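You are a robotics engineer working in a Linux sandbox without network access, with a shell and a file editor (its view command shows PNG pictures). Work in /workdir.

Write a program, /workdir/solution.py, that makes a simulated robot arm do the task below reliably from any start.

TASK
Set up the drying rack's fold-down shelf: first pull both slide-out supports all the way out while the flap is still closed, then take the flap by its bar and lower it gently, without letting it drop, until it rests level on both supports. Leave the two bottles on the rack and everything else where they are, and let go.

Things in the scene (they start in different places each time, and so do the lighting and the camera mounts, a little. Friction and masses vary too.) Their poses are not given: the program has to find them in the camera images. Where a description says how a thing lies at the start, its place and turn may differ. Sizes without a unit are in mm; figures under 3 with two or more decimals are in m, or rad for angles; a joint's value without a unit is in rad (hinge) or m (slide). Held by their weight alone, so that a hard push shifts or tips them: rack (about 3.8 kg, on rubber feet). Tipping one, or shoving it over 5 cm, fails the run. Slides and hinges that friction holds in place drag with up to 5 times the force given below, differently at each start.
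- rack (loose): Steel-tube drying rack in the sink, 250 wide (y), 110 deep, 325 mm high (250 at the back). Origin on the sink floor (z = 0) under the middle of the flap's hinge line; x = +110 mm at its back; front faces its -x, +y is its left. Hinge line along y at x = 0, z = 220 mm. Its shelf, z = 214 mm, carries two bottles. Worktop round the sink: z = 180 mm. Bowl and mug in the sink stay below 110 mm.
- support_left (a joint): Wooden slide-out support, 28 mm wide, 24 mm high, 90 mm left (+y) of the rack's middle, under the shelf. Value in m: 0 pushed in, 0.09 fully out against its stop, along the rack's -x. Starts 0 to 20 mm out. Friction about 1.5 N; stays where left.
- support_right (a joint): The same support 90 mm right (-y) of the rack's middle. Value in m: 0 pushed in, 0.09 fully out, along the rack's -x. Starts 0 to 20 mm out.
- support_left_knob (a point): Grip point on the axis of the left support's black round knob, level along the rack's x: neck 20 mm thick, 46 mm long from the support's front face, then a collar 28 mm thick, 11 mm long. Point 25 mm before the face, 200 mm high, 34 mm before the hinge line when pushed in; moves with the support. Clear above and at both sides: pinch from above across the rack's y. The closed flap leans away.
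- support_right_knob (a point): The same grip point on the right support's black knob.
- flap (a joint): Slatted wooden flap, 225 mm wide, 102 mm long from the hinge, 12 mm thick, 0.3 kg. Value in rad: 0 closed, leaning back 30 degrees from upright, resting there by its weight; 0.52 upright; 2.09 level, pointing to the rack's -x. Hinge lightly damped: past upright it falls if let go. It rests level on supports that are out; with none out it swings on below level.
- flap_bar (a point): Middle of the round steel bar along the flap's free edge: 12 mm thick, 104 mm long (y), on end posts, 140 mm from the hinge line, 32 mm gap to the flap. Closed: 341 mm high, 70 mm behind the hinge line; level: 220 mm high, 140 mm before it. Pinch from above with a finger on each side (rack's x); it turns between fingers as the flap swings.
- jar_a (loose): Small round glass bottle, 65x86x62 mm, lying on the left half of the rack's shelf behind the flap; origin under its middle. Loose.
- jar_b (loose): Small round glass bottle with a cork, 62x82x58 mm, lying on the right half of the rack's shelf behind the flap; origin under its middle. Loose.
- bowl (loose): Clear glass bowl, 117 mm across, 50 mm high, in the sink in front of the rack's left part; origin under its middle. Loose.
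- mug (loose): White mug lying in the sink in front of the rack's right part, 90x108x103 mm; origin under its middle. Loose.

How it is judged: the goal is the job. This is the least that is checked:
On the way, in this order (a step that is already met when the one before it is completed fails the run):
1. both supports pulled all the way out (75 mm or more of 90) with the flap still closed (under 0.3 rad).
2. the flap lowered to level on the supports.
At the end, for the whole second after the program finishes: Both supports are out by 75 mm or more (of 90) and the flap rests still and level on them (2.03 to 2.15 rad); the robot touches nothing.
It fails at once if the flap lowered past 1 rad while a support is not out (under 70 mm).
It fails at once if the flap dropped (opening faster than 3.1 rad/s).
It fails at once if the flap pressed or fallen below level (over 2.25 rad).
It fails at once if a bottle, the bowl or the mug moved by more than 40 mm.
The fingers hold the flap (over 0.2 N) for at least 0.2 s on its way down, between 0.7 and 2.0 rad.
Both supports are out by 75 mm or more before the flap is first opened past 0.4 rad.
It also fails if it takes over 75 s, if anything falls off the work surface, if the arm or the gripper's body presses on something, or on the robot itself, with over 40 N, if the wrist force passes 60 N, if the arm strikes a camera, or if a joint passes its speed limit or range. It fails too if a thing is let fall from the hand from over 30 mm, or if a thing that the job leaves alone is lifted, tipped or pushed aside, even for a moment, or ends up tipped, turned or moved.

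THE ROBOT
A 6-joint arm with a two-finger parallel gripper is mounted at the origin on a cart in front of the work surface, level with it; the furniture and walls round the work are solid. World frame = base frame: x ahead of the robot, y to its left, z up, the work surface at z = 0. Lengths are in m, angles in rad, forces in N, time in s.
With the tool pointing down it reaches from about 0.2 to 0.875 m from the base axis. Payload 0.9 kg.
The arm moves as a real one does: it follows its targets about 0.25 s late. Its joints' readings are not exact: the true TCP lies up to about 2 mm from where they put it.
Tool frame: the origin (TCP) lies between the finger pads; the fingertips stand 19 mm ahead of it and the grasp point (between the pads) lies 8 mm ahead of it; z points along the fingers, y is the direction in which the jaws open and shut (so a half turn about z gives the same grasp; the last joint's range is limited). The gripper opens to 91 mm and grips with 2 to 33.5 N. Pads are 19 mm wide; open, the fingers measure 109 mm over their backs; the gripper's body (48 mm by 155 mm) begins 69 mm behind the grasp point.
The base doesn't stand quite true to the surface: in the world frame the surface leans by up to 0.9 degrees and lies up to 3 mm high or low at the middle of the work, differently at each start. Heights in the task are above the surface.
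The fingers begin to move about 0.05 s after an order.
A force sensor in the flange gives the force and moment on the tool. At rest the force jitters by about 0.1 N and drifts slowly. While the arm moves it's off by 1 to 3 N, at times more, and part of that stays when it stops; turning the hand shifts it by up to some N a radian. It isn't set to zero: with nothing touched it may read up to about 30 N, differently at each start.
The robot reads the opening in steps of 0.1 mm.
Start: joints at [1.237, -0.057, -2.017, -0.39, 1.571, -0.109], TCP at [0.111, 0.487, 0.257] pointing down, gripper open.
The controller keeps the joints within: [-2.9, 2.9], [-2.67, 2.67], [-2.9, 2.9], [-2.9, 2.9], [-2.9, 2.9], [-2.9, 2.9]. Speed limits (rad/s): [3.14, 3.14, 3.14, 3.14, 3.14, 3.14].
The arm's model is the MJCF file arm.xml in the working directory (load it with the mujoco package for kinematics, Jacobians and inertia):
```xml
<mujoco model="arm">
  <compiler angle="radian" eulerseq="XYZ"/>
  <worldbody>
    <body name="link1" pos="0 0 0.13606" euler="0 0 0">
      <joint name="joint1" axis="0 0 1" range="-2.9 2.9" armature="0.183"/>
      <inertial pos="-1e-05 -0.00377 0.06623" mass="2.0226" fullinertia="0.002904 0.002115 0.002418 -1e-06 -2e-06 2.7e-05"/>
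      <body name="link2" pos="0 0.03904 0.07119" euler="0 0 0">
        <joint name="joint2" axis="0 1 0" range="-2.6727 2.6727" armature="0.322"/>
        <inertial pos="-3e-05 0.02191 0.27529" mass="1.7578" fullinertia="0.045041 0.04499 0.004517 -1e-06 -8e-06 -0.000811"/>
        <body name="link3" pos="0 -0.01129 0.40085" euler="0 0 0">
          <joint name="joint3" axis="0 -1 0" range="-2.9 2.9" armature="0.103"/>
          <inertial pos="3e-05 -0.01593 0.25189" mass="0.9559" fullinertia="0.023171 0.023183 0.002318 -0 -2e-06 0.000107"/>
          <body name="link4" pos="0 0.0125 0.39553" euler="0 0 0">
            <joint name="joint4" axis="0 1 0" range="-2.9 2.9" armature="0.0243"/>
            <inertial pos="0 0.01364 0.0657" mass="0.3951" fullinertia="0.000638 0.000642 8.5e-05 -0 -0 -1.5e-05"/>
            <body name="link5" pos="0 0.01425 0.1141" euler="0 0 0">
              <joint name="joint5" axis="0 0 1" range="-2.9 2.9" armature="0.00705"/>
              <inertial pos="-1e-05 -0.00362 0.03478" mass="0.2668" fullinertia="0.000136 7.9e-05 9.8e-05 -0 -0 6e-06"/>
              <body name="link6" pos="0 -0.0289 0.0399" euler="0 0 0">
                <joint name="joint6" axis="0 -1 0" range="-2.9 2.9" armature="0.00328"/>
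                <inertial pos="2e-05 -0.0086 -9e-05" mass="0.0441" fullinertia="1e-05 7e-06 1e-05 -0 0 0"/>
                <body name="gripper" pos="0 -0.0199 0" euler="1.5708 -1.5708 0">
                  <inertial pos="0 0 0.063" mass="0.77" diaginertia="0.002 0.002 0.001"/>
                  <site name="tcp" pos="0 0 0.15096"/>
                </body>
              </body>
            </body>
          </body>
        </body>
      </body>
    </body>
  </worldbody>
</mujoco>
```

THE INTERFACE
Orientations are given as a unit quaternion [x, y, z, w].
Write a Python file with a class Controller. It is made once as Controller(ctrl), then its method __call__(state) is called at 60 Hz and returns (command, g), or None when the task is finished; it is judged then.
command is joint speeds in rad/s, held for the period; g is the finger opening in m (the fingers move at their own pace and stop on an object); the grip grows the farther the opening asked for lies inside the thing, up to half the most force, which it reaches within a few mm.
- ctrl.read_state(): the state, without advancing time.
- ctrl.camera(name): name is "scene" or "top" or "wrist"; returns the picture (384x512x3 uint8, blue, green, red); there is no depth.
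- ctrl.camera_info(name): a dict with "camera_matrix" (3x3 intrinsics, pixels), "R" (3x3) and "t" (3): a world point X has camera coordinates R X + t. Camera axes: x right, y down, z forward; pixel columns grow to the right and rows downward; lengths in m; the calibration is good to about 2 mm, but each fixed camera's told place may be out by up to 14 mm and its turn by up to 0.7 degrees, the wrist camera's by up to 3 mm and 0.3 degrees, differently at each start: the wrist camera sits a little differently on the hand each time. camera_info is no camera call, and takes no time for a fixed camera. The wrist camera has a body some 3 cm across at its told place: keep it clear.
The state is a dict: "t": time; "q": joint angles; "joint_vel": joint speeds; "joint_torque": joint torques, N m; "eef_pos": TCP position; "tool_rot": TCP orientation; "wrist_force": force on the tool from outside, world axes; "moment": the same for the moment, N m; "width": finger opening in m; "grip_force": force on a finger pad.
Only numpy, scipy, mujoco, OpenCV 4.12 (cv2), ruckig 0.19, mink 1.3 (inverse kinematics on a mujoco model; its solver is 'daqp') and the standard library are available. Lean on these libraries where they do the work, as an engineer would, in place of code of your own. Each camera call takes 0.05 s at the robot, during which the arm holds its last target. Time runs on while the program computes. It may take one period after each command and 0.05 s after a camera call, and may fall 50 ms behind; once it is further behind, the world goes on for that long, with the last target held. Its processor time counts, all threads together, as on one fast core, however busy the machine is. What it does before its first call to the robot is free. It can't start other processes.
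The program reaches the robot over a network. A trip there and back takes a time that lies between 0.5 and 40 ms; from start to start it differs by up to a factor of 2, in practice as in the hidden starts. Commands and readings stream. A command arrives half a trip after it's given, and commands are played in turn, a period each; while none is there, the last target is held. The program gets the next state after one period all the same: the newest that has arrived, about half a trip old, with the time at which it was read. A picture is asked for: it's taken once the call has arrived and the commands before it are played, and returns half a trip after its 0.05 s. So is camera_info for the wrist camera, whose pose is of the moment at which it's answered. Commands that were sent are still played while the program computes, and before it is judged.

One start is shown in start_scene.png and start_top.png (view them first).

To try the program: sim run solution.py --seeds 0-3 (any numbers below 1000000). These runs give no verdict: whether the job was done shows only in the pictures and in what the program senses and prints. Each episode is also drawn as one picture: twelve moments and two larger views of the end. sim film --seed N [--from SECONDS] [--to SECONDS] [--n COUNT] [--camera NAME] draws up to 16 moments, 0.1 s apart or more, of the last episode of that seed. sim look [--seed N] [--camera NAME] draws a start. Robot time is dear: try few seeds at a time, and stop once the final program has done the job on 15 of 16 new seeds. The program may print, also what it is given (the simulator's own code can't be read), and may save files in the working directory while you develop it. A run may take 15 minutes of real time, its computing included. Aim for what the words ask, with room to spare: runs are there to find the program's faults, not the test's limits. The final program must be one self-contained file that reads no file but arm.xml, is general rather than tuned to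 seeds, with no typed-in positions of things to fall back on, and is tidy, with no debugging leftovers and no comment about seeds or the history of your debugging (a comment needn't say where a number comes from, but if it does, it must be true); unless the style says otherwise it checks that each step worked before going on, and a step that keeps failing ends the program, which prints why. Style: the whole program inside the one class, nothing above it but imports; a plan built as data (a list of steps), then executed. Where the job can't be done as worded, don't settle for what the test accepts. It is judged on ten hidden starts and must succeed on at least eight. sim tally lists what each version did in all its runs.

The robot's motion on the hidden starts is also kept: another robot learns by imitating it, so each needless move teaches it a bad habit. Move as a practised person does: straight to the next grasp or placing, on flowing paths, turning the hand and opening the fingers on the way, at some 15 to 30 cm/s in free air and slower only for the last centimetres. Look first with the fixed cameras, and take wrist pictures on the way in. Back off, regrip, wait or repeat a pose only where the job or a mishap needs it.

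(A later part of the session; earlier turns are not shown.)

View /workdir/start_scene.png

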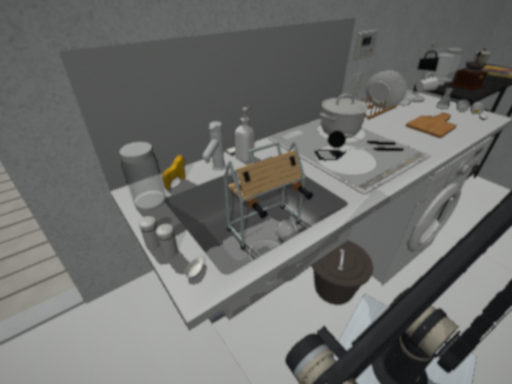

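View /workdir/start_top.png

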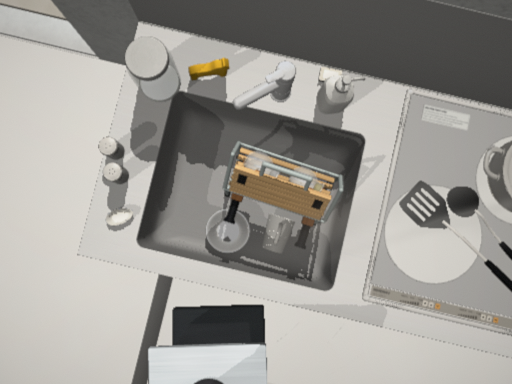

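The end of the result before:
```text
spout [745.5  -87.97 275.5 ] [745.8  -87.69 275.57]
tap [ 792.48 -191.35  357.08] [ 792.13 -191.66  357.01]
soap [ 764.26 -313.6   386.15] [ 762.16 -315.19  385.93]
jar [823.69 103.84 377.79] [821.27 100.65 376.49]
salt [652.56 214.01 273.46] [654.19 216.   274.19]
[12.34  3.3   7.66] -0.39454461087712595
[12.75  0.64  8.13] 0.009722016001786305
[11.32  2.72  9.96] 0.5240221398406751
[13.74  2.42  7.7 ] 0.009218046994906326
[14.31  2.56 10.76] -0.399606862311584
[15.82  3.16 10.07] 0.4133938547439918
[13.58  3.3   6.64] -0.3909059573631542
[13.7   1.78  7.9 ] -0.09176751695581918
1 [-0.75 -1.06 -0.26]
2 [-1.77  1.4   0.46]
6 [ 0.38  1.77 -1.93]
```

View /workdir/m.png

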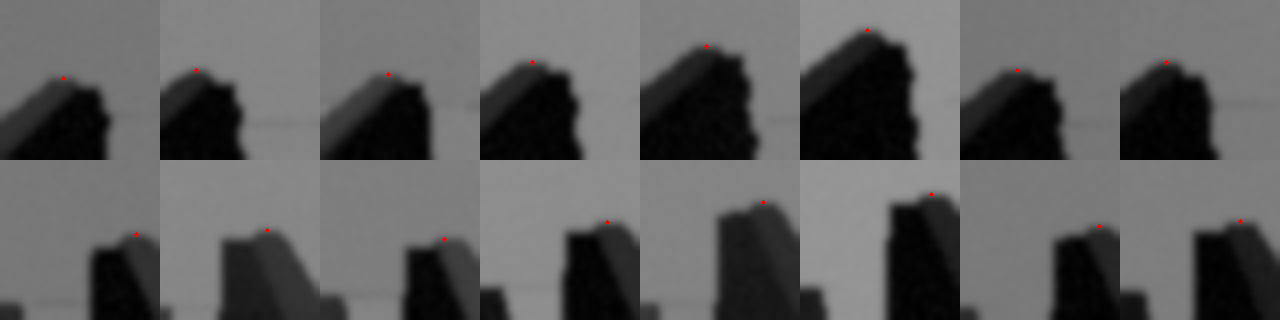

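```bash
cd /workdir; cat > solution.py <<'E'
import itertools

import cv2
import mink
import mujoco
import numpy as np
import ruckig
from scipy.interpolate import BPoly
from scipy.ndimage import map_coordinates
from scipy.optimize import least_squares
from scipy.spatial.transform import Rotation, Slerp


class Controller:
    """Pulls out the drying rack's two supports, then lowers its flap onto them.

    Each step of the plan is a generator that yields one command per period and
    raises Failure if its check fails. Units are m, rad, s and N. Places are in
    the rack's frame unless they are called world or tool.
    """

    class Failure(Exception):
        """A step did not work."""

    DT = 1 / 60
    PICTURE_TIME = 0.05
    TRIES = 3

    # The rack.
    SUPPORT_Y = {"left": 0.09, "right": -0.09}
    STROKE = 0.09
    FACE_X, KNOB_X, KNOB_Z, KNOB_THICKNESS = -0.009, -0.034, 0.2, 0.02
    HINGE = np.array([0.0, 0.0, 0.22])
    UPRIGHT, LEVEL = np.radians(30), np.radians(120)
    BAR_RADIUS, BAR_THICKNESS = 0.14, 0.012
    # The flap's two black pads: from the hinge, off the flap's mid-plane, across.
    PAD_FROM, PAD_TO, PAD_OUT, PAD_HALF_WIDTH = 0.053, 0.0875, 0.0073, 0.01

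    # The hand. At the knobs it leans back to keep the wrist camera off the flap.
    KNOB_HAND = Rotation.from_euler("YX", [-12, 180], degrees=True)
    BAR_HAND = Rotation.from_euler("ZX", [90, 180], degrees=True)
    KNOB_DEPTH, BAR_DEPTH = 0.008, 0.003  # of the thing held, ahead of the TCP
    KNOB_OPENING, BAR_OPENING = 0.046, 0.032
    FREE_SPEED, WORK_SPEED, TOUCH_SPEED = 0.3, 0.16, 0.008

    def __init__(self, ctrl):
        self.ctrl = ctrl
        self.arm = mink.Configuration(mujoco.MjModel.from_xml_path("arm.xml"))
        self.tcp_task = mink.FrameTask("tcp", "site", 1.0, 0.3)
        self.plan = [
            (self._find_rack,),
            (self._calibrate_wrist_camera,),
            (self._approach_and_measure,),
            (self._take_knob, "left"),
            (self._pull_support, "left"),
            (self._release_knob, "left"),
            (self._take_knob, "right"),
            (self._pull_support, "right"),
            (self._release_knob, "right"),
            (self._take_bar,),
            (self._lower_flap,),
            (self._withdraw,),
        ]
        self.state = ctrl.read_state()
        self.arm.update(self.state["q"])
        # The commanded TCP pose (world), path speed and finger opening.
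        self.position = np.array(self.state["eef_pos"])
        self.hand = Rotation.from_quat(self.state["tool_rot"])
        self.speed = 0.0
        self.opening = self.state["width"]
        # Measured on the way: the rack's pose, the wrist camera in the tool
        # frame, how far each support is out, and the force with nothing held.
        self.rack_origin = self.rack_turn = self.mount = self.idle_force = None
        self.extension = {}
        self.commands = self._execute()

    def __call__(self, state):
        self.state = state
        return next(self.commands, None)

    def _execute(self):
        for step, *args in self.plan:
            try:
                yield from step(*args)
            except self.Failure as why:
                print("Stopped at" + step.__name__.replace("_", " "), *args, "-", why)
                return
        print("Both supports are out and the flap rests on them.")

    # ------------------------------------------------------------------ steps

    def _find_rack(self):
        """Place the rack roughly, from the flap's pads in the top picture."""
        for _ in range(self.TRIES):
            if self._locate_by_pads(self.ctrl.camera("top"), self.ctrl.camera_info("top")):
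                return
            yield self._hold()
        raise self.Failure("the top camera does not show the closed flap")

    def _calibrate_wrist_camera(self):
        """Correct the camera's told place by where it sees the fingertips."""
        told = self.ctrl.camera_info("wrist")
        self.mount = dict(told, R=told["R"] @ self.hand.as_matrix(),
                          t=told["R"] @ self.position + told["t"])
        for _ in range(self.TRIES):
            shift = self._fingertip_shift(self.ctrl.camera("wrist"))
            if shift is not None:
                self.mount["t"] = self.mount["t"] + shift
                return
            yield self._hold()
        print("Fingertips not seen: using the wrist camera's told place.")

    def _approach_and_measure(self):
        """Swing in over the left knob and measure the rack on the way down."""
        start = self._to_rack(self.position)
        view = np.array([-0.055, 0.07, 0.39])
        rise = np.append((0.7 * start + 0.3 * view)[:2], 0.46)
        self.opening = self.KNOB_OPENING
        yield from self._travel([rise, view + [0, 0, 0.16], view + [0, 0, 0.09], view],
                                self.KNOB_HAND, end_speed=self.WORK_SPEED)
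        if self._measure_rack():
            return
        yield from self._travel([view - [0, 0, 0.03]], self.KNOB_HAND)
        for height in np.linspace(0.44, 0.5, self.TRIES - 1):
            yield from self._travel([[-0.055, 0.02, height]], self.KNOB_HAND)
            yield from self._arrive()
            if self._measure_rack():
                return
        raise self.Failure("the wrist pictures do not match the rack")

    def _take_knob(self, side):
        goal = self._knob_tcp(side, self.extension[side])
        start = self._to_rack(self.position)
        lift = np.array([0, 0, 0.085])
        path = [goal + lift, goal + 0.7 * lift, goal]
        if start[2] < path[0][2]:
            path = [start + 0.7 * lift, start + lift] + path
        yield from self._travel(path, self.KNOB_HAND)
        yield from self._pinch(self.KNOB_THICKNESS, axis=np.array([0, 1, 0]))

    def _pull_support(self, side):
        """Pull briskly to just short of the stop, then feel for it."""
        start = self._to_rack(self.position)
        out = np.array([-1, 0, 0])
        margin = 0.002
        length = self.STROKE - self.extension[side] - margin
        give = np.zeros(3)
        for done in self._profile(length, self.WORK_SPEED, self.TOUCH_SPEED):
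            give += self._give_way(np.array([0, 1, 0])) + self._give_way(np.array([0, 0, 1]))
            yield self._command(self._to_world(start + done * out + give), self.hand)
        yield from self._touch(out, 2 * margin)

    def _release_knob(self, side):
        yield from self._open(self.KNOB_OPENING, self.KNOB_THICKNESS)

    def _take_bar(self):
        goal = self._bar_tcp(0.0)
        start = self._to_rack(self.position)
        path = [start + [0, 0, 0.12], start + [0.02, 0.02, 0.23],
                goal + [0, 0, 0.1], goal + [0, 0, 0.06], goal]
        yield from self._travel(path, self.BAR_HAND, turn_from=0.12, opening=self.BAR_OPENING)
        yield from self._pinch(self.BAR_THICKNESS, axis=np.array([1, 0, 0]))

    def _lower_flap(self):
        """Carry the bar round the hinge, then set the flap down by feel."""
        margin = 0.002
        length = self.LEVEL * self.BAR_RADIUS - margin
        give = self._to_rack(self.position) - self._bar_tcp(0.0)
        for done in self._profile(length, self.WORK_SPEED, self.TOUCH_SPEED, acceleration=0.3):
            angle = done / self.BAR_RADIUS
            give += self._give_way(self._on_flap(1.0, angle=angle) - self.HINGE)
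            self._check_held(self.BAR_THICKNESS)
            yield self._command(self._to_world(self._bar_tcp(angle) + give), self.hand)
        yield from self._touch(np.array([0, 0, -1]), 3 * margin)

    def _withdraw(self):
        yield from self._open(self.BAR_OPENING, self.BAR_THICKNESS)
        yield from self._travel([self._to_rack(self.position) + [0, 0, 0.07]], self.BAR_HAND)
        yield from self._arrive()

    # ---------------------------------------------------------------- contact

    def _pinch(self, thickness, axis):
        """Close on a thing, centring the hand on it along the jaws' axis."""
        yield from self._arrive(0.004)
        self.opening = thickness + 0.006
        yield from self._arrive()
        self.idle_force = np.array(self.state["wrist_force"])
        self.opening = thickness - 0.005
        for _ in self._periods(1.5):
            yield self._nudge(self._give_way(axis))
            if self.state["grip_force"] > 4:
                break
        self._check_held(thickness)

    def _check_held(self, thickness):
        if abs(self.state["width"] - thickness) > 0.0035:
            raise self.Failure(f"no hold: the fingers are {1000 * self.state['width']:.0f} mm apart")

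    def _open(self, opening, thickness):
        self.opening = opening
        yield from self._wait(lambda: self.state["width"] > thickness + 0.001, "the fingers do not open")

    def _touch(self, direction, reach):
        for _ in self._periods(reach / self.TOUCH_SPEED):
            yield self._nudge(direction * self.TOUCH_SPEED * self.DT)
        for _ in self._periods(0.6):
            yield self._hold()

    def _force(self):
        """The force on the hand from the thing held."""
        return self.rack_turn.apply(self.state["wrist_force"] - self.idle_force, inverse=True)

    def _give_way(self, axis):
        """One period's yielding to the force along an axis, beyond the sensor's error."""
        force = self._force() @ axis
        return axis * (force - np.clip(force, -2.5, 2.5)) * 0.0005 * self.DT

    # ----------------------------------------------------------------- motion

    def _travel(self, controls, hand, end_speed=0.0, turn_from=0.0, opening=None):
        """Follow a Bezier curve, turning the hand and setting the fingers on the way."""
        controls = np.vstack([self.position, self._to_world(controls)])
        curve = BPoly(controls[:, None], [0, 1])
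        knots = np.linspace(0, 1, 200)
        arc = np.append(0, np.cumsum(np.linalg.norm(np.diff(curve(knots), axis=0), axis=1)))
        turn = Slerp([0, 1], Rotation.concatenate([self.hand, self.rack_turn * hand]))
        openings = [self.opening, opening or self.opening]
        for done in self._profile(arc[-1], self.FREE_SPEED, end_speed):
            share = np.sin(np.interp(done / arc[-1], [turn_from, 0.85], [0, np.pi / 2])) ** 2
            self.opening = np.interp(share, [0, 1], openings)
            yield self._command(curve(np.interp(done, arc, knots)), turn(share))

    def _profile(self, length, speed, end_speed, acceleration=0.7):
        """The jerk-limited distance along a path, period by period."""
        limits = ruckig.InputParameter(1)
        limits.current_position, limits.current_velocity = [0.0], [self.speed]
        limits.target_position, limits.target_velocity = [length], [end_speed]
        limits.max_velocity, limits.max_acceleration, limits.max_jerk = [speed], [acceleration], [5.0]
        trajectory = ruckig.Trajectory(1)
        ruckig.Ruckig(1).calculate(limits, trajectory)
        self.speed = end_speed
        for time in np.linspace(0, trajectory.duration, len(self._periods(trajectory.duration)) + 1)[1:]:
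            yield trajectory.at_time(time)[0][0]

    def _arrive(self, tolerance=0.002):
        yield from self._wait(lambda: np.linalg.norm(self.state["eef_pos"] - self.position) < tolerance,
                              "the arm does not reach its target")

    def _wait(self, condition, complaint):
        for _ in self._periods(2.0):
            if condition():
                return
            yield self._hold()
        raise self.Failure(complaint)

    def _periods(self, duration):
        return range(int(np.ceil(duration / self.DT)))

    def _hold(self):
        return np.zeros(6), self.opening

    def _nudge(self, step):
        return self._command(self.position + self.rack_turn.apply(step), self.hand)

    def _command(self, position, hand):
        """The command that takes the arm's target to a world pose in one period."""
        self.position, self.hand = position, hand
        self.tcp_task.set_target(
            mink.SE3.from_rotation_and_translation(mink.SO3.from_matrix(hand.as_matrix()), position))
        speeds = mink.solve_ik(self.arm, [self.tcp_task], self.DT, "daqp", damping=1e-8)
        speeds /= max(1.0, np.abs(speeds).max() / 2.5)
        self.arm.integrate_inplace(speeds, self.DT)
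        return speeds, self.opening

    # --------------------------------------------------------------- geometry

    def _to_world(self, points):
        return self.rack_turn.apply(points) + self.rack_origin

    def _to_rack(self, points):
        return self.rack_turn.apply(points - self.rack_origin, inverse=True)

    def _on_flap(self, along, y=0.0, out=0.0, angle=0.0):
        """A point `along` the flap from the hinge and `out` before its mid-plane."""
        sin, cos = np.sin(self.UPRIGHT - angle), np.cos(self.UPRIGHT - angle)
        return self.HINGE + [along * sin - out * cos, y, along * cos + out * sin]

    def _knob_tcp(self, side, extension):
        knob = np.array([self.KNOB_X - extension, self.SUPPORT_Y[side], self.KNOB_Z])
        return knob - self.KNOB_HAND.apply([0, 0, self.KNOB_DEPTH])

    def _bar_tcp(self, angle):
        return self._on_flap(self.BAR_RADIUS, angle=angle) + [0, 0, self.BAR_DEPTH]

    @staticmethod
    def _project(points, camera):
        pixels = (points @ camera["R"].T + camera["t"]) @ camera["camera_matrix"].T
        return pixels[..., :2] / pixels[..., 2:]

    @staticmethod
    def _ray(pixel, camera):
        """The point at unit depth behind a pixel, in camera axes."""
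        return np.linalg.solve(camera["camera_matrix"], np.append(pixel, 1))

    @staticmethod
    def _eye(camera):
        return -camera["R"].T @ camera["t"]

    # ----------------------------------------------------------------- vision

    def _fingertip_shift(self, picture):
        """Seen minus expected place of the fingertips in camera axes, or None."""
        half_span = self.state["width"] / 2 + 0.00485
        corners = np.array([[0.009, -half_span, 0.019], [0.009, half_span, 0.019]])
        grey = cv2.GaussianBlur(cv2.cvtColor(picture, cv2.COLOR_BGR2GRAY), (0, 0), 0.7)
        size, zoom = 48, 4
        rays = []
        for u, v in self._project(corners, self.mount).astype(int) - size // 2:
            window = cv2.resize(grey[v:v + size, u:u + size], None, fx=zoom, fy=zoom,
                                interpolation=cv2.INTER_CUBIC)
            rows, columns = np.nonzero(window < 0.75 * np.median(window[:4 * zoom]))
            if not len(rows):
                return None
            tip = np.array([columns[rows < rows.min() + 2 * zoom].mean(), rows.min()])
            rays.append(self._ray((tip + 0.5) / zoom - 0.5 + [u, v], self.mount))
        seen = np.mean(rays, axis=0) * 2 * half_span / np.linalg.norm(rays[1] - rays[0])
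        shift = seen - (self.mount["R"] @ corners.mean(axis=0) + self.mount["t"])
        return shift if np.linalg.norm(shift) < 0.005 else None

    def _wrist_view(self):
        """A wrist picture and the camera's world pose at the moment it was taken."""
        before = self.state
        picture = self.ctrl.camera("wrist")
        after = self.state = self.ctrl.read_state()
        share = np.interp(after["t"] - self.PICTURE_TIME, [before["t"], after["t"]], [0, 1])
        position = (1 - share) * before["eef_pos"] + share * after["eef_pos"]
        hand = Slerp([0, 1], Rotation.from_quat([before["tool_rot"], after["tool_rot"]]))(share)
        turn = self.mount["R"] @ hand.as_matrix().T
        return picture, dict(self.mount, R=turn, t=self.mount["t"] - turn @ position)

    def _locate_by_pads(self, picture, camera, use_scale=False):
        """Set the rack's pose from two dark patches in wood, a pad spacing apart."""
        middle = self._on_flap((self.PAD_FROM + self.PAD_TO) / 2, out=self.PAD_OUT)
        spacing = self.SUPPORT_Y["left"] - self.SUPPORT_Y["right"]
        eye = self._eye(camera)
        hsv = cv2.cvtColor(cv2.GaussianBlur(picture, (3, 3), 0), cv2.COLOR_BGR2HSV)
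        wood = cv2.inRange(hsv, (5, 60, 50), (25, 230, 255))
        dark = 0.6 * cv2.mean(hsv, wood)[2]
        wood[hsv[..., 2] < dark] = 0
        outlines, nesting = cv2.findContours(wood, cv2.RETR_CCOMP, cv2.CHAIN_APPROX_SIMPLE)
        patches = []
        for index, outline in enumerate(outlines):
            if nesting[0, index, 3] < 0 or cv2.contourArea(outline) < 20:
                continue
            moments = cv2.moments(outline)
            u, v = moments["m10"] / moments["m00"], moments["m01"] / moments["m00"]
            ray = camera["R"].T @ self._ray([u, v], camera)
            depth = (middle[2] - eye[2]) / ray[2]
            area = moments["m00"] * (depth / camera["camera_matrix"][0, 0]) ** 2
            if 1.5e-4 < area < 7e-4 and hsv[round(v), round(u), 2] < dark:
                patches.append((depth * ray, hsv[round(v), round(u), 2] / dark))
        pairs = [(abs(np.linalg.norm(a - b) - spacing) / 0.012 + shade_a + shade_b, a, b)
                 for (a, shade_a), (b, shade_b) in itertools.combinations(patches, 2)
                 if abs(np.linalg.norm(a - b) - spacing) < 0.012]
        if not pairs:
            return False
        _, a, b = min(pairs, key=lambda pair: pair[0])
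        centre = eye + (a + b) / 2 * (spacing / np.linalg.norm(a - b) if use_scale else 1)
        back = np.cross(a - b, [0, 0, 1])
        back *= np.sign(back @ centre)  # the rack's front faces the robot
        self.rack_turn = Rotation.from_euler("z", np.arctan2(back[1], back[0]))
        self.rack_origin = centre - self.rack_turn.apply(middle)
        return True

    def _measure_rack(self):
        """Fit the rack's pose and the supports' extensions to one wrist picture."""
        picture, camera = self._wrist_view()
        rough = self.rack_origin, self.rack_turn
        wood = self._woodiness(picture)
        if self._locate_by_pads(picture, camera, use_scale=True) and self._fit_edges(wood, camera):
            self.extension = {side: self._see_extension(wood, camera, side, -0.003, 0.03)
                              for side in self.SUPPORT_Y}
            if None not in self.extension.values():
                return True
        self.rack_origin, self.rack_turn = rough
        return False

    def _wood_edges(self, eye):
        """Visible borders of wood, each as two ends and a point on the side without wood."""
        edges = [[self._on_flap(along, y, -0.006) for along, y in ((0.101, -0.03), (0.101, 0.03), (0.12, 0))]]
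        for y in self.SUPPORT_Y.values():
            corners = np.array([self._on_flap(along, y + sign * self.PAD_HALF_WIDTH, self.PAD_OUT)
                                for along, sign in ((self.PAD_FROM, -1), (self.PAD_FROM, 1),
                                                    (self.PAD_TO, 1), (self.PAD_TO, -1))])
            edges += [[corners[i - 1], corners[i], corners.mean(axis=0)] for i in range(4)]
            sides = [([self._on_flap(along, np.sign(y) * 0.1121, 0.006) for along in (0, 0.1)], np.sign(y))]
            sides += [([np.array([x, y + sign * 0.014, 0.212]) for x in (-0.006, self.FACE_X)], sign)
                      for sign in (-1, 1)]
            edges += [[a, b, a + [0, 0.01 * facing, 0]] for (a, b), facing in sides
                      if (a[1] - eye[1]) * facing > 0]
        return np.array(edges)

    def _fit_edges(self, wood, camera):
        """Refine the rack's pose on the wood's borders; false if too few of them fit."""
        edges = self._wood_edges(self._to_rack(self._eye(camera)))
        shares = np.tile(np.linspace(0.15, 0.85, 6), len(edges))[:, None]
        first, last, beyond = np.repeat(edges, 6, axis=0).transpose(1, 0, 2)
        points = first + shares * (last - first)

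        def pixels(pose, places):
            return self._project(Rotation.from_euler("XYZ", pose[3:]).apply(places) + pose[:3], camera)

        def misfit(pose):
            errors = np.sum((pixels(pose, points) - border) * normals, axis=1)[found]
            return np.append(errors, pose[3:5] / 0.01)  # the rack stands nearly level

        pose = np.append(self.rack_origin, self.rack_turn.as_euler("XYZ"))
        for reach in (6, 3):
            expected = pixels(pose, points)
            normals = (pixels(pose, last) - pixels(pose, first))[:, ::-1] * [-1, 1]
            normals *= np.sum(normals * (pixels(pose, beyond) - expected), axis=1, keepdims=True)
            normals /= np.linalg.norm(normals, axis=1, keepdims=True)
            offsets, found = self._wood_ends(wood, expected, normals, reach)
            border = expected + offsets[:, None] * normals
            pose = least_squares(misfit, pose, loss="soft_l1", f_scale=0.4, x_scale="jac",
                                 ftol=1e-4, max_nfev=12).x
        self.rack_origin, self.rack_turn = pose[:3], Rotation.from_euler("XYZ", pose[3:])
        return np.sum(np.abs(misfit(pose)[:-2]) < 1) > 0.6 * len(points)

    def _see_extension(self, wood, camera, side, least, most):
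        """How far a support is out, from where its wood meets the knob; None if not in the range."""
        line = [[self.FACE_X - extension, self.SUPPORT_Y[side], 0.211] for extension in (least, most)]
        near, far = self._project(self._to_world(line), camera)
        reach = np.linalg.norm(far - near) / 2
        along = (far - near) / (2 * reach)
        centres = (near + far) / 2 + np.outer(np.arange(-3, 4), [-along[1], along[0]])
        offsets, found = self._wood_ends(wood, centres, np.tile(along, (len(centres), 1)), reach)
        if found.mean() < 0.5:
            return None
        return np.interp(np.median(offsets[found]), [-reach, reach], [least, most])

    @staticmethod
    def _woodiness(picture):
        """Red minus blue: high on wood, near zero on steel, glass and black."""
        return cv2.GaussianBlur(picture[..., 2].astype(np.float32) - picture[..., 0], (0, 0), 0.8)

    @staticmethod
    def _wood_ends(wood, centres, directions, reach):
        """Along each search line, the offset in pixels at which wood ends, and whether it does."""
        per_pixel = 8
        offsets = np.arange(-reach - 1, reach + 1, 1 / per_pixel)
        samples = centres[:, None] + offsets[:, None] * directions[:, None]
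        values = map_coordinates(wood, [samples[..., 1], samples[..., 0]], prefilter=False, mode="nearest")
        drops = values[:, :-2 * per_pixel] - values[:, 2 * per_pixel:]
        best = drops.argmax(axis=1)
        found = (drops.max(axis=1) > 10) & (best > 0) & (best < drops.shape[1] - 1)
        return offsets[best + per_pixel], found
E
cat > dev/tail.py <<'E'

import pickle, time
Base = Controller
class Controller(Base):
    def __init__(s, c):
        s.log=[]; s.views=[]; s.name=''; s.key=0
        super().__init__(c)
        def wrap(f):
            def g(*a):
                s.name=f.__name__+''.join(a)
                yield from f(*a)
            g.__name__=f.__name__
            return g
        s.plan=[(wrap(f),*a) for f,*a in s.plan]
    def _locate_by_pads(s,p,c,**k):
        if not s.key: s.key=int(p.sum()); s.top=p,c
        return super()._locate_by_pads(p,c,**k)
    def _wrist_view(s):
        b=s.state; r=super()._wrist_view(); s.views.append((*r,b,s.state,s.name)); return r
    def _measure_rack(s):
        t=time.process_time(); r=super()._measure_rack()
        print(s.key,r,'cpu',round(time.process_time()-t,3),(s.rack_origin*1e3).round(1),(s.rack_turn.as_euler('XYZ')*1e3).round(1))
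        return r
    def _see_extension(s,*a):
        r=super()._see_extension(*a); print(a[2],r and round(r*1e3,1),end='; '); return r
    def __call__(s, st):
        r=super().__call__(st)
        s.log.append((s.name,st,s.position.copy(),s.opening,s.idle_force))
        if r is None: pickle.dump(dict(log=s.log,views=s.views,o=s.rack_origin,R=s.rack_turn,ext=s.extension,mount=s.mount,top=s.top),open(f'/workdir/data/run_{s.key}.pkl','wb'))
        return r
E
cat > dev/go.sh <<'E'
cd /workdir; cat solution.py dev/tail.py > dev/logged.py; sim run dev/logged.py --seeds $1
E
python -c "import matplotlib; print('mpl')"; sh dev/go.sh 1
```

```text
seed 1: ran (20.39 s)
  peaks (forces smoothed over 0.04 s; joint_speed as a share of its limit): {'wrist_N': 11.25, 'joint_speed': 0.64}
  printed:
    left 14.9; right 5.3; 91600741 True cpu 0.014 [ 543.5 -106.6   -1.6] [ 2.000e-01  2.220e+01 -2.001e+02]
    Both supports are out and the flap rests on them.
seed 1 drawn, picture: /workdir/pics/film_12_1.png
1 run
Traceback (most recent call last):
  File "<string>", line 1, in <module>
    import matplotlib; print('mpl')
    ^^^^^^^^^^^^^^^^^
ModuleNotFoundError: No module named 'matplotlib'
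```

View /workdir/pics/film_12_1.png

```bash
cd /workdir; cat > dev/show.py <<'E'
import pickle,sys,numpy as np
np.set_printoptions(precision=1,suppress=True,floatmode='fixed')
d=pickle.load(open(f'data/run_{sys.argv[1]}.pkl','rb'));R=d['R'].inv();o=d['o']
for v in d['views']:print(v[2]['t'],v[3]['t'],1e3*R.apply(v[2]['eef_pos']-o),1e3*R.apply(v[3]['eef_pos']-o))
for n,st,p,g,f0 in d['log'][::int(sys.argv[2])]:
    if f0 is not None and (len(sys.argv)<4 or any(k in n for k in sys.argv[3:])):print(n[1:9],f"{st['t']:.2f}",1e3*R.apply(p-o),1e3*R.apply(st['eef_pos']-o),R.apply(st['wrist_force']-f0),f"{g*1e3:.0f} {st['width']*1e3:.1f} {st['grip_force']:.1f}")
E
python dev/show.py 91600741 6
```

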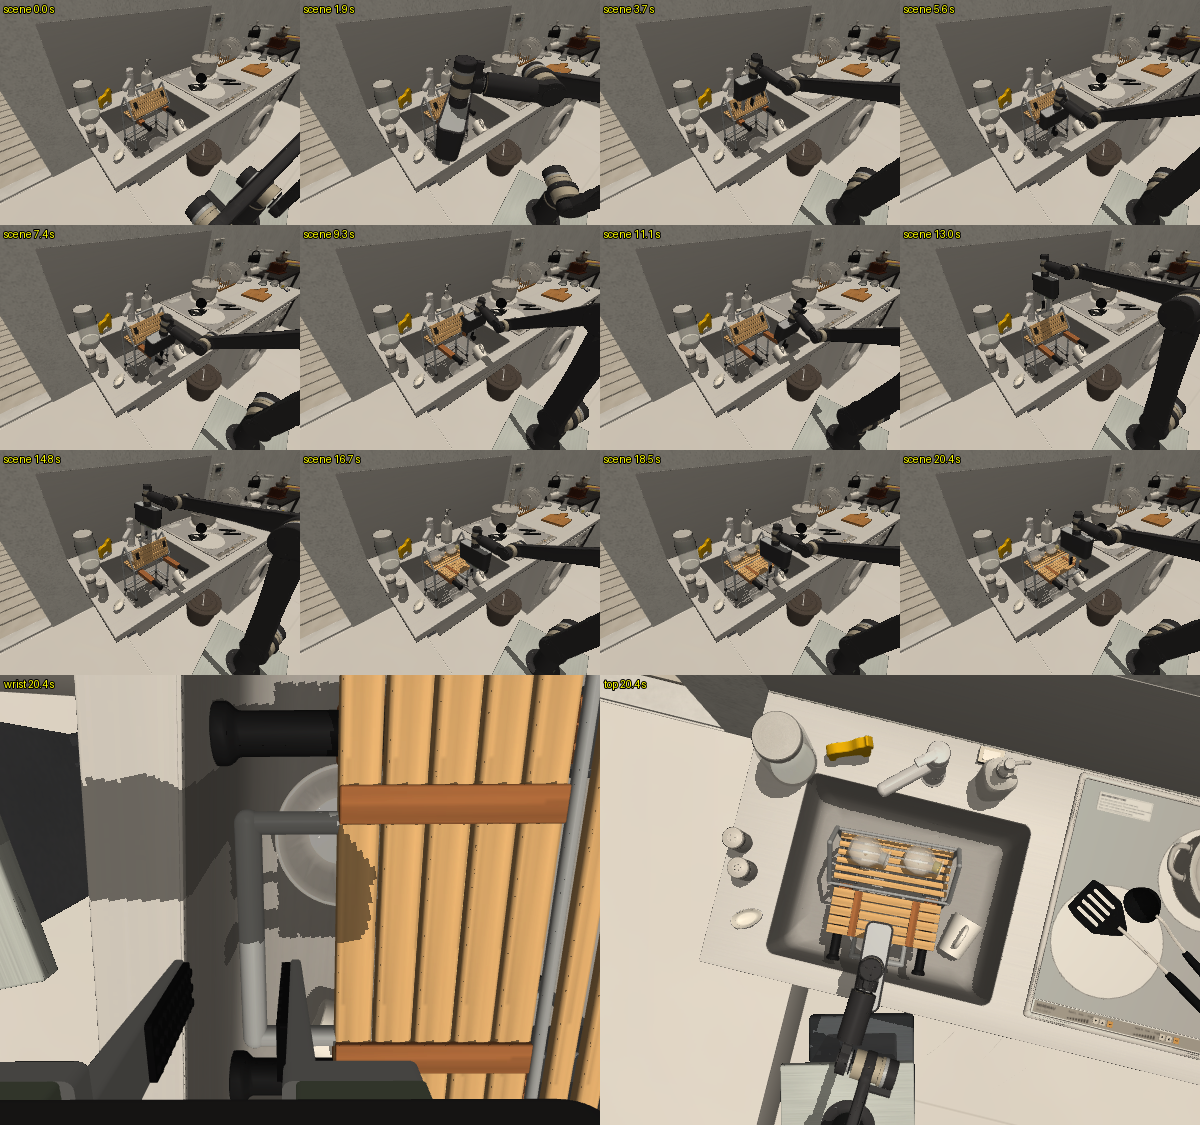

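```text
3.075 3.1583 [-81.8  90.3 446.9] [-75.4  84.8 430.0]
take_kno 4.78 [-50.5  90.0 207.8] [-49.8  88.8 208.8] [-0.1  0.2  0.2] 15 28.1 0.0
take_kno 4.88 [-50.5  90.0 207.8] [-49.8  89.1 208.6] [0.7 2.1 0.1] 15 21.2 1.6
pull_sup 4.97 [-51.3  90.0 207.8] [-49.9  89.8 208.6] [ 0.3 -0.1  0.4] 15 19.5 16.8
pull_sup 5.08 [-56.9  90.0 207.8] [-50.0  89.8 208.6] [0.4 0.0 0.2] 15 19.5 16.8
pull_sup 5.17 [-69.0  90.0 207.8] [-50.2  89.8 208.6] [2.3 0.5 0.7] 15 19.5 16.8
pull_sup 5.28 [-84.6  90.0 207.8] [-53.6  89.8 208.5] [3.2 0.7 0.2] 15 19.5 16.8
pull_sup 5.38 [-100.4   90.0  207.8] [-61.7  89.7 208.5] [ 2.8  2.3 -0.9] 15 19.5 16.8
pull_sup 5.47 [-114.0   90.0  207.8] [-73.7  89.7 208.3] [ 2.8  2.9 -0.9] 15 19.5 16.8
pull_sup 5.58 [-121.4   90.0  207.8] [-87.6  89.7 208.2] [ 3.4  2.9 -1.1] 15 19.5 16.8
pull_sup 5.67 [-123.5   90.1  207.8] [-101.0   89.7  208.1] [ 2.6  3.2 -1.4] 15 19.5 16.8
pull_sup 5.78 [-124.3   90.1  207.8] [-111.3   89.7  208.0] [ 1.9  3.4 -1.5] 15 19.5 16.8
pull_sup 5.88 [-125.1   90.1  207.8] [-117.6   89.7  207.9] [ 1.9  3.4 -1.7] 15 19.5 16.8
pull_sup 5.97 [-125.9   90.1  207.8] [-121.1   89.7  207.9] [ 1.3  3.8 -1.9] 15 19.5 16.7
pull_sup 6.08 [-126.7   90.1  207.8] [-123.1   89.7  207.9] [ 2.3  4.2 -1.6] 15 19.5 16.7
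pull_sup 6.17 [-127.5   90.1  207.8] [-124.5   89.6  207.9] [ 1.8  4.7 -2.3] 15 19.5 16.7
pull_sup 6.28 [-127.7   90.1  207.8] [-125.3   89.3  207.9] [ 6.3  4.3 -4.9] 15 19.5 16.7
pull_sup 6.38 [-127.7   90.1  207.8] [-125.9   88.8  207.9] [ 7.5  3.2 -5.9] 15 19.5 16.7
pull_sup 6.47 [-127.7   90.1  207.8] [-126.2   88.5  207.9] [ 8.9  2.6 -6.2] 15 19.5 16.8
pull_sup 6.58 [-127.7   90.1  207.8] [-126.4   88.3  207.9] [ 8.9  2.5 -6.2] 15 19.5 16.8
pull_sup 6.67 [-127.7   90.1  207.8] [-126.5   88.3  207.9] [ 9.3  2.3 -6.5] 15 19.5 16.8
pull_sup 6.78 [-127.7   90.1  207.8] [-126.6   88.2  207.9] [ 9.4  2.4 -6.3] 15 19.5 16.8
release_ 6.88 [-127.7   90.1  207.8] [-126.6   88.2  207.9] [ 9.3  2.5 -6.4] 46 19.5 16.8
take_kno 6.97 [-127.7   90.1  208.6] [-126.8   87.1  208.2] [-0.1  0.3  0.1] 46 26.5 0.0
take_kno 7.08 [-127.7   90.1  213.0] [-126.8   86.7  208.5] [0.4 0.0 0.2] 46 40.4 0.0
take_kno 7.17 [-127.5   89.7  223.9] [-127.2   87.1  208.6] [ 0.1  0.3 -0.3] 46 45.2 0.0
take_kno 7.28 [-126.0   86.7  241.4] [-128.1   87.4  210.3] [ 0.2 -0.4 -1.0] 46 45.9 0.0
take_kno 7.38 [-119.5   73.2  260.7] [-127.6   87.6  217.7] [-0.4 -0.3 -0.5] 46 46.0 0.0
take_kno 7.47 [-108.1   49.4  272.8] [-126.4   87.3  230.2] [-0.3  1.3  0.4] 46 46.0 0.0
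take_kno 7.58 [-95.3  22.9 278.2] [-121.8   79.3  245.7] [-0.7  0.6 -0.2] 46 46.0 0.0
take_kno 7.67 [-82.4  -4.0 279.5] [-113.8   63.9  259.8] [ 0.7 -0.5 -0.3] 46 46.0 0.0
take_kno 7.78 [-69.5 -30.8 277.1] [-103.4   43.1  270.5] [-0.2 -0.1  1.0] 46 46.0 0.0
take_kno 7.88 [-56.9 -56.9 270.1] [-91.7  19.1 276.1] [-0.3  0.9 -0.1] 46 46.0 0.0
take_kno 7.97 [-46.4 -78.7 255.4] [-79.6  -6.5 277.3] [0.1 1.1 0.9] 46 46.0 0.0
take_kno 8.07 [-41.8 -88.2 235.5] [-67.3 -33.4 274.1] [-1.3  1.0  0.9] 46 46.0 0.0
take_kno 8.18 [-41.0 -89.9 219.6] [-56.4 -57.7 265.1] [ 0.2 -0.2  0.7] 46 46.0 0.0
take_kno 8.28 [-41.0 -90.0 210.6] [-48.4 -74.5 251.3] [-0.4 -0.5  0.4] 46 46.0 0.0
take_kno 8.38 [-41.0 -90.0 207.9] [-43.9 -84.2 236.9] [ 0.0 -0.2  1.1] 46 46.0 0.0
take_kno 8.47 [-41.0 -90.0 207.8] [-42.2 -88.8 224.6] [ 0.3  0.2 -1.0] 46 46.0 0.0
take_kno 8.57 [-41.0 -90.0 207.8] [-41.3 -90.4 216.9] [ 0.3  0.1 -0.6] 46 46.0 0.0
take_kno 8.68 [-41.0 -90.0 207.8] [-40.9 -91.1 212.7] [-0.2 -0.1 -0.4] 46 46.0 0.0
take_kno 8.78 [-41.0 -90.0 207.8] [-40.8 -91.3 210.6] [ 0.0  0.2 -0.3] 26 46.0 0.0
take_kno 8.88 [-41.0 -90.0 207.8] [-40.7 -91.4 209.5] [-0.2  0.1  0.2] 26 41.0 0.0
take_kno 8.97 [-41.0 -90.0 207.8] [-40.7 -91.4 209.0] [ 0.0 -0.0 -0.1] 15 29.1 0.0
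take_kno 9.07 [-41.0 -90.0 207.8] [-40.8 -91.4 208.7] [ 0.3 -0.1 -0.0] 15 21.4 0.0
pull_sup 9.18 [-41.8 -90.0 207.8] [-40.7 -91.3 208.6] [-0.3  0.1  0.7] 15 19.5 16.7
pull_sup 9.28 [-47.2 -90.0 207.8] [-40.7 -91.3 208.6] [-0.5  0.1  0.9] 15 19.5 16.7
pull_sup 9.38 [-59.1 -90.0 207.8] [-40.9 -91.2 208.6] [ 3.6 -1.3  0.1] 15 19.5 16.7
pull_sup 9.47 [-74.6 -90.0 207.8] [-43.5 -91.2 208.6] [ 8.4 -1.9 -2.5] 15 19.5 16.8
pull_sup 9.57 [-90.3 -90.0 207.8] [-51.0 -91.3 208.5] [ 8.7 -0.8 -2.4] 15 19.5 16.8
pull_sup 9.68 [-105.7  -90.0  207.8] [-62.6 -91.4 208.4] [ 9.2 -1.6 -4.0] 15 19.5 16.8
pull_sup 9.78 [-117.4  -90.0  207.7] [-76.5 -91.4 208.3] [ 8.2 -2.3 -3.4] 15 19.5 16.8
pull_sup 9.88 [-122.5  -90.0  207.7] [-91.1 -91.5 208.1] [ 8.5 -1.9 -3.9] 15 19.5 16.8
pull_sup 9.97 [-123.8  -90.0  207.6] [-103.9  -91.6  208.0] [ 7.8 -1.8 -4.8] 15 19.5 16.8
pull_sup 10.07 [-124.6  -90.0  207.6] [-112.9  -91.7  207.9] [ 8.5 -1.9 -4.0] 15 19.5 16.8
pull_sup 10.18 [-125.4  -90.0  207.6] [-118.1  -91.7  207.8] [ 8.1 -1.7 -3.5] 15 19.5 16.8
pull_sup 10.28 [-126.2  -90.0  207.6] [-121.0  -91.7  207.8] [ 8.2 -2.4 -3.9] 15 19.5 16.8
pull_sup 10.38 [-127.0  -90.0  207.6] [-122.8  -91.7  207.8] [ 8.2 -2.0 -3.8] 15 19.5 16.8
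pull_sup 10.47 [-127.7  -90.0  207.6] [-124.0  -91.7  207.8] [ 8.3 -1.9 -3.8] 15 19.5 16.8
pull_sup 10.57 [-127.7  -90.0  207.6] [-125.0  -91.7  207.8] [ 8.0 -1.9 -3.9] 15 19.5 16.8
pull_sup 10.68 [-127.7  -90.0  207.6] [-125.6  -91.6  207.8] [ 9.5 -2.4 -4.9] 15 19.5 16.7
pull_sup 10.78 [-127.7  -90.0  207.6] [-125.9  -91.4  207.8] [ 9.8 -2.3 -5.0] 15 19.5 16.7
pull_sup 10.88 [-127.7  -90.0  207.6] [-126.1  -91.2  207.8] [10.0 -2.2 -5.0] 15 19.5 16.7
pull_sup 10.97 [-127.7  -90.0  207.6] [-126.1  -91.2  207.8] [10.2 -2.3 -4.7] 15 19.5 16.7
release_ 11.07 [-127.7  -90.0  207.6] [-126.2  -91.2  207.8] [10.2 -2.3 -5.0] 46 19.5 16.7
release_ 11.18 [-127.7  -90.0  207.6] [-126.3  -91.2  207.7] [ 3.1 -0.5 -0.1] 46 20.0 0.5
take_bar 11.28 [-127.7  -90.0  209.2] [-127.6  -91.8  207.0] [ 0.4 -0.5 -0.5] 46 30.9 0.0
take_bar 11.38 [-127.6  -90.0  215.6] [-127.8  -91.6  207.4] [ 1.0 -0.1 -0.2] 46 43.1 0.0
take_bar 11.47 [-127.3  -89.7  228.9] [-128.5  -91.4  207.8] [ 0.8 -0.5 -0.8] 46 45.6 0.0
take_bar 11.57 [-126.2  -88.9  249.2] [-128.8  -91.4  211.5] [ 0.4 -0.2 -1.0] 46 46.0 0.0
take_bar 11.68 [-123.0  -86.8  275.7] [-128.1  -91.3  221.0] [ 0.2 -0.8 -1.3] 46 46.0 0.0
take_bar 11.78 [-116.4  -83.0  304.5] [-126.9  -90.8  235.8] [ 0.3 -0.1 -1.0] 45 45.9 0.0
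take_bar 11.88 [-105.9  -77.4  331.9] [-124.1  -89.7  256.4] [-0.7 -0.1  0.1] 43 45.4 0.0
take_bar 11.97 [-91.0 -70.0 356.7] [-118.9  -87.4  281.1] [ 1.3 -2.5  0.2] 42 44.1 0.0
take_bar 12.07 [-72.0 -61.0 377.9] [-110.9  -83.4  307.8] [ 2.1  0.3 -1.9] 39 42.4 0.0
take_bar 12.18 [-49.5 -50.7 394.7] [-99.3 -77.7 334.2] [ 1.0 -1.0  0.6] 37 40.2 0.0
take_bar 12.28 [-24.4 -39.5 406.5] [-84.1 -70.3 358.1] [ 3.1 -0.8 -0.2] 35 38.0 0.0
take_bar 12.38 [  2.5 -28.0 412.6] [-65.3 -61.7 378.6] [ 4.7 -2.7  0.3] 33 35.9 0.0
take_bar 12.47 [ 29.9 -16.4 411.5] [-43.3 -51.9 394.9] [ 5.2 -1.8  0.6] 32 34.0 0.0
take_bar 12.57 [ 54.5  -6.3 399.6] [-18.9 -41.2 405.9] [ 7.8 -0.6  2.1] 32 32.8 0.0
take_bar 12.68 [ 66.9  -1.2 378.7] [  6.9 -30.0 410.4] [8.2 0.1 3.2] 32 32.1 0.0
take_bar 12.78 [ 69.7  -0.1 360.6] [ 31.2 -18.8 405.9] [ 9.1 -0.6  2.7] 32 32.0 0.0
take_bar 12.88 [ 70.0  -0.0 349.3] [ 49.2  -8.3 392.6] [10.3  0.6  0.7] 32 32.0 0.0
take_bar 12.97 [ 70.0  -0.0 344.7] [ 60.3  -3.6 377.7] [10.2  0.7  1.7] 32 32.0 0.0
take_bar 13.07 [ 70.0   0.0 344.2] [ 66.0  -1.5 364.7] [9.2 1.4 0.7] 32 32.0 0.0
take_bar 13.18 [ 70.0   0.0 344.2] [ 68.4  -1.0 355.0] [9.2 1.3 0.9] 32 32.0 0.0
take_bar 13.28 [ 70.0   0.0 344.2] [ 69.6  -1.1 349.9] [9.7 1.1 0.7] 32 32.0 0.0
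take_bar 13.38 [ 70.0   0.0 344.2] [ 70.1  -1.4 347.4] [9.5 1.0 1.0] 18 32.0 0.0
take_bar 13.47 [ 70.0   0.0 344.2] [ 70.4  -1.7 346.2] [9.2 0.6 1.1] 18 28.8 0.0
take_bar 13.57 [ 70.0   0.0 344.2] [ 70.5  -2.3 345.5] [9.3 0.7 1.0] 18 19.8 0.0
take_bar 13.68 [ 70.0   0.0 344.2] [ 70.5  -3.0 345.1] [9.5 0.5 0.9] 18 18.2 0.0
take_bar 13.78 [ 70.0   0.0 344.2] [ 70.4  -3.6 344.9] [9.6 0.9 0.6] 18 18.0 0.0
take_bar 13.88 [ 70.0   0.0 344.2] [ 70.5  -2.2 344.8] [9.7 0.7 0.7] 18 18.0 0.0
take_bar 13.97 [ 70.0   0.0 344.2] [ 70.5  -1.1 344.8] [0.1 0.3 0.2] 7 18.0 0.0
lower_fl 14.07 [ 70.0   0.0 344.2] [ 70.2  -1.0 344.6] [-5.6  0.6  2.1] 7 11.5 17.1
lower_fl 14.18 [ 69.0   0.0 344.8] [ 69.9  -0.9 344.6] [-7.9  0.4  4.2] 7 11.5 16.7
lower_fl 14.28 [ 65.4   0.0 346.8] [ 70.0  -1.0 344.6] [-7.1  0.4  4.0] 7 11.5 16.7
lower_fl 14.38 [ 59.1   0.0 349.9] [ 69.6  -1.0 344.6] [-3.9  0.2  2.3] 7 11.5 16.7
lower_fl 14.47 [ 49.9   0.0 353.8] [ 68.2  -1.0 345.1] [ 1.3  0.5 -0.4] 7 11.5 16.7
lower_fl 14.57 [ 37.7   0.0 357.8] [ 64.0  -1.0 347.4] [ 2.6  0.4 -0.8] 7 11.5 16.7
lower_fl 14.68 [ 22.5   0.0 361.2] [ 56.9  -1.0 351.0] [ 3.6  0.1 -0.5] 7 11.5 16.8
lower_fl 14.78 [  6.7   0.0 362.8] [ 47.0  -1.1 355.4] [ 3.8 -0.1  0.2] 7 11.5 16.7
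lower_fl 14.88 [ -9.2   0.0 362.7] [ 34.5  -1.1 359.7] [ 3.6 -0.6  1.4] 7 11.5 16.8
lower_fl 14.97 [-24.9   0.0 360.8] [ 20.5  -1.2 363.1] [ 3.4 -0.5  1.7] 7 11.5 16.8
lower_fl 15.07 [-40.4   0.0 357.1] [  5.5  -1.2 365.0] [ 3.2 -0.4  3.2] 7 11.5 16.7
lower_fl 15.18 [-55.3   0.0 351.6] [-10.0  -1.3 365.4] [ 2.4 -0.4  3.3] 7 11.5 16.7
lower_fl 15.28 [-69.6   0.0 344.5] [-25.7  -1.4 362.9] [1.4 0.5 2.3] 7 11.5 16.8
lower_fl 15.38 [-82.9   0.0 335.9] [-41.1  -1.4 358.5] [ 2.5 -0.9  2.2] 7 11.5 16.7
lower_fl 15.47 [-95.2   0.0 325.7] [-55.9  -1.5 352.3] [ 1.7 -0.7  2.4] 7 11.5 16.7
lower_fl 15.57 [-106.2    0.0  314.3] [-69.9  -1.5 344.8] [ 0.7 -0.4  1.2] 7 11.5 16.8
lower_fl 15.68 [-115.9    0.0  301.7] [-83.0  -1.6 336.0] [0.6 0.2 1.5] 7 11.5 16.7
lower_fl 15.78 [-124.0    0.0  288.0] [-95.0  -1.6 325.4] [ 1.6  0.0 -0.1] 7 11.5 16.8
lower_fl 15.88 [-130.6    0.0  273.6] [-105.7   -1.6  313.8] [ 0.2 -0.6  1.7] 7 11.5 16.8
lower_fl 15.97 [-135.4    0.0  258.9] [-115.0   -1.7  301.1] [ 0.6 -0.8  1.9] 7 11.5 16.8
lower_fl 16.07 [-138.1    0.0  246.5] [-122.9   -1.7  287.4] [-1.0 -1.0  1.4] 7 11.4 16.8
lower_fl 16.18 [-139.4    0.0  236.8] [-129.3   -1.7  273.0] [-2.0  0.6  1.9] 7 11.2 16.8
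lower_fl 16.27 [-139.9    0.0  230.0] [-133.8   -1.7  259.6] [0.4 0.7 0.6] 7 11.1 16.9
lower_fl 16.38 [-140.0    0.0  226.1] [-136.5   -1.7  249.1] [ 1.1 -0.4  1.3] 7 11.0 16.9
lower_fl 16.48 [-140.0    0.0  224.9] [-138.1   -1.7  239.9] [ 0.6 -0.5 -0.0] 7 10.9 17.0
lower_fl 16.57 [-140.0    0.0  224.1] [-138.9   -1.7  233.2] [ 1.3 -0.4  0.5] 7 10.9 17.0
lower_fl 16.68 [-140.0    0.0  223.3] [-139.2   -1.7  229.2] [ 0.9 -1.0  0.9] 7 10.8 17.1
lower_fl 16.77 [-140.0    0.0  222.5] [-139.4   -1.7  226.8] [ 1.3 -1.3  0.7] 7 10.8 17.2
lower_fl 16.88 [-140.0    0.0  221.7] [-139.4   -1.7  225.2] [ 1.0 -1.3  0.6] 7 10.8 17.0
lower_fl 16.98 [-140.0    0.0  220.9] [-139.5   -1.6  224.0] [ 0.9 -1.7  0.9] 7 10.8 17.2
lower_fl 17.07 [-140.0    0.0  220.1] [-139.5   -1.6  223.0] [ 0.8 -2.0  0.8] 7 10.8 17.1
lower_fl 17.18 [-140.0    0.0  219.3] [-139.5   -1.6  222.1] [ 1.0 -1.6  0.8] 7 10.8 17.1
lower_fl 17.27 [-140.0    0.0  219.0] [-139.5   -1.6  221.3] [ 0.7 -2.1  1.1] 7 10.8 17.2
lower_fl 17.38 [-140.0    0.0  219.0] [-139.6   -1.6  220.5] [ 0.9 -2.5  0.5] 7 10.8 17.1
lower_fl 17.48 [-140.0    0.0  219.0] [-139.6   -1.6  220.0] [ 0.8 -2.4  1.1] 7 10.8 17.2
lower_fl 17.57 [-140.0    0.0  219.0] [-139.6   -1.6  219.7] [ 0.8 -2.7  0.8] 7 10.8 17.2
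lower_fl 17.68 [-140.0    0.0  219.0] [-139.6   -1.6  219.5] [ 0.7 -3.0  0.9] 7 10.8 17.2
lower_fl 17.77 [-140.0    0.0  219.0] [-139.6   -1.6  219.5] [ 0.8 -2.9  0.9] 7 10.8 17.2
withdraw 17.88 [-140.0    0.0  219.0] [-139.6   -1.6  219.5] [ 0.7 -3.2  0.9] 32 10.8 17.2
withdraw 17.98 [-140.0    0.0  219.3] [-139.8    1.0  218.8] [-0.3  0.0  0.2] 32 15.8 0.0
withdraw 18.07 [-140.0    0.0  222.0] [-140.0    2.0  218.5] [-0.0  0.3  0.5] 32 28.2 0.0
withdraw 18.18 [-140.0    0.0  230.4] [-140.2    1.0  218.4] [ 0.1 -0.2  0.5] 32 31.5 0.0
withdraw 18.27 [-140.0    0.0  245.2] [-141.1    0.6  218.6] [ 0.3  0.2 -0.2] 32 32.0 0.0
withdraw 18.38 [-140.0    0.0  262.5] [-140.7    0.1  224.4] [ 0.3 -0.1 -0.1] 32 32.0 0.0
withdraw 18.48 [-140.0    0.0  277.5] [-140.0   -0.3  235.4] [-0.2 -0.0  0.4] 32 32.0 0.0
withdraw 18.57 [-140.0    0.0  286.3] [-139.5   -0.8  249.2] [-0.6 -0.1 -0.2] 32 32.0 0.0
withdraw 18.68 [-140.0    0.0  288.9] [-139.2   -1.0  263.5] [ 0.5 -0.7  0.2] 32 32.0 0.0
withdraw 18.77 [-140.0    0.0  289.0] [-139.1   -1.0  275.1] [-0.8  0.5  0.5] 32 32.0 0.0
withdraw 18.88 [-140.0    0.0  289.0] [-139.3   -1.1  282.3] [-0.2 -0.2  0.7] 32 32.0 0.0
withdraw 18.98 [-140.0    0.0  289.0] [-139.5   -1.1  285.9] [-0.0  0.1  0.3] 32 32.0 0.0
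```

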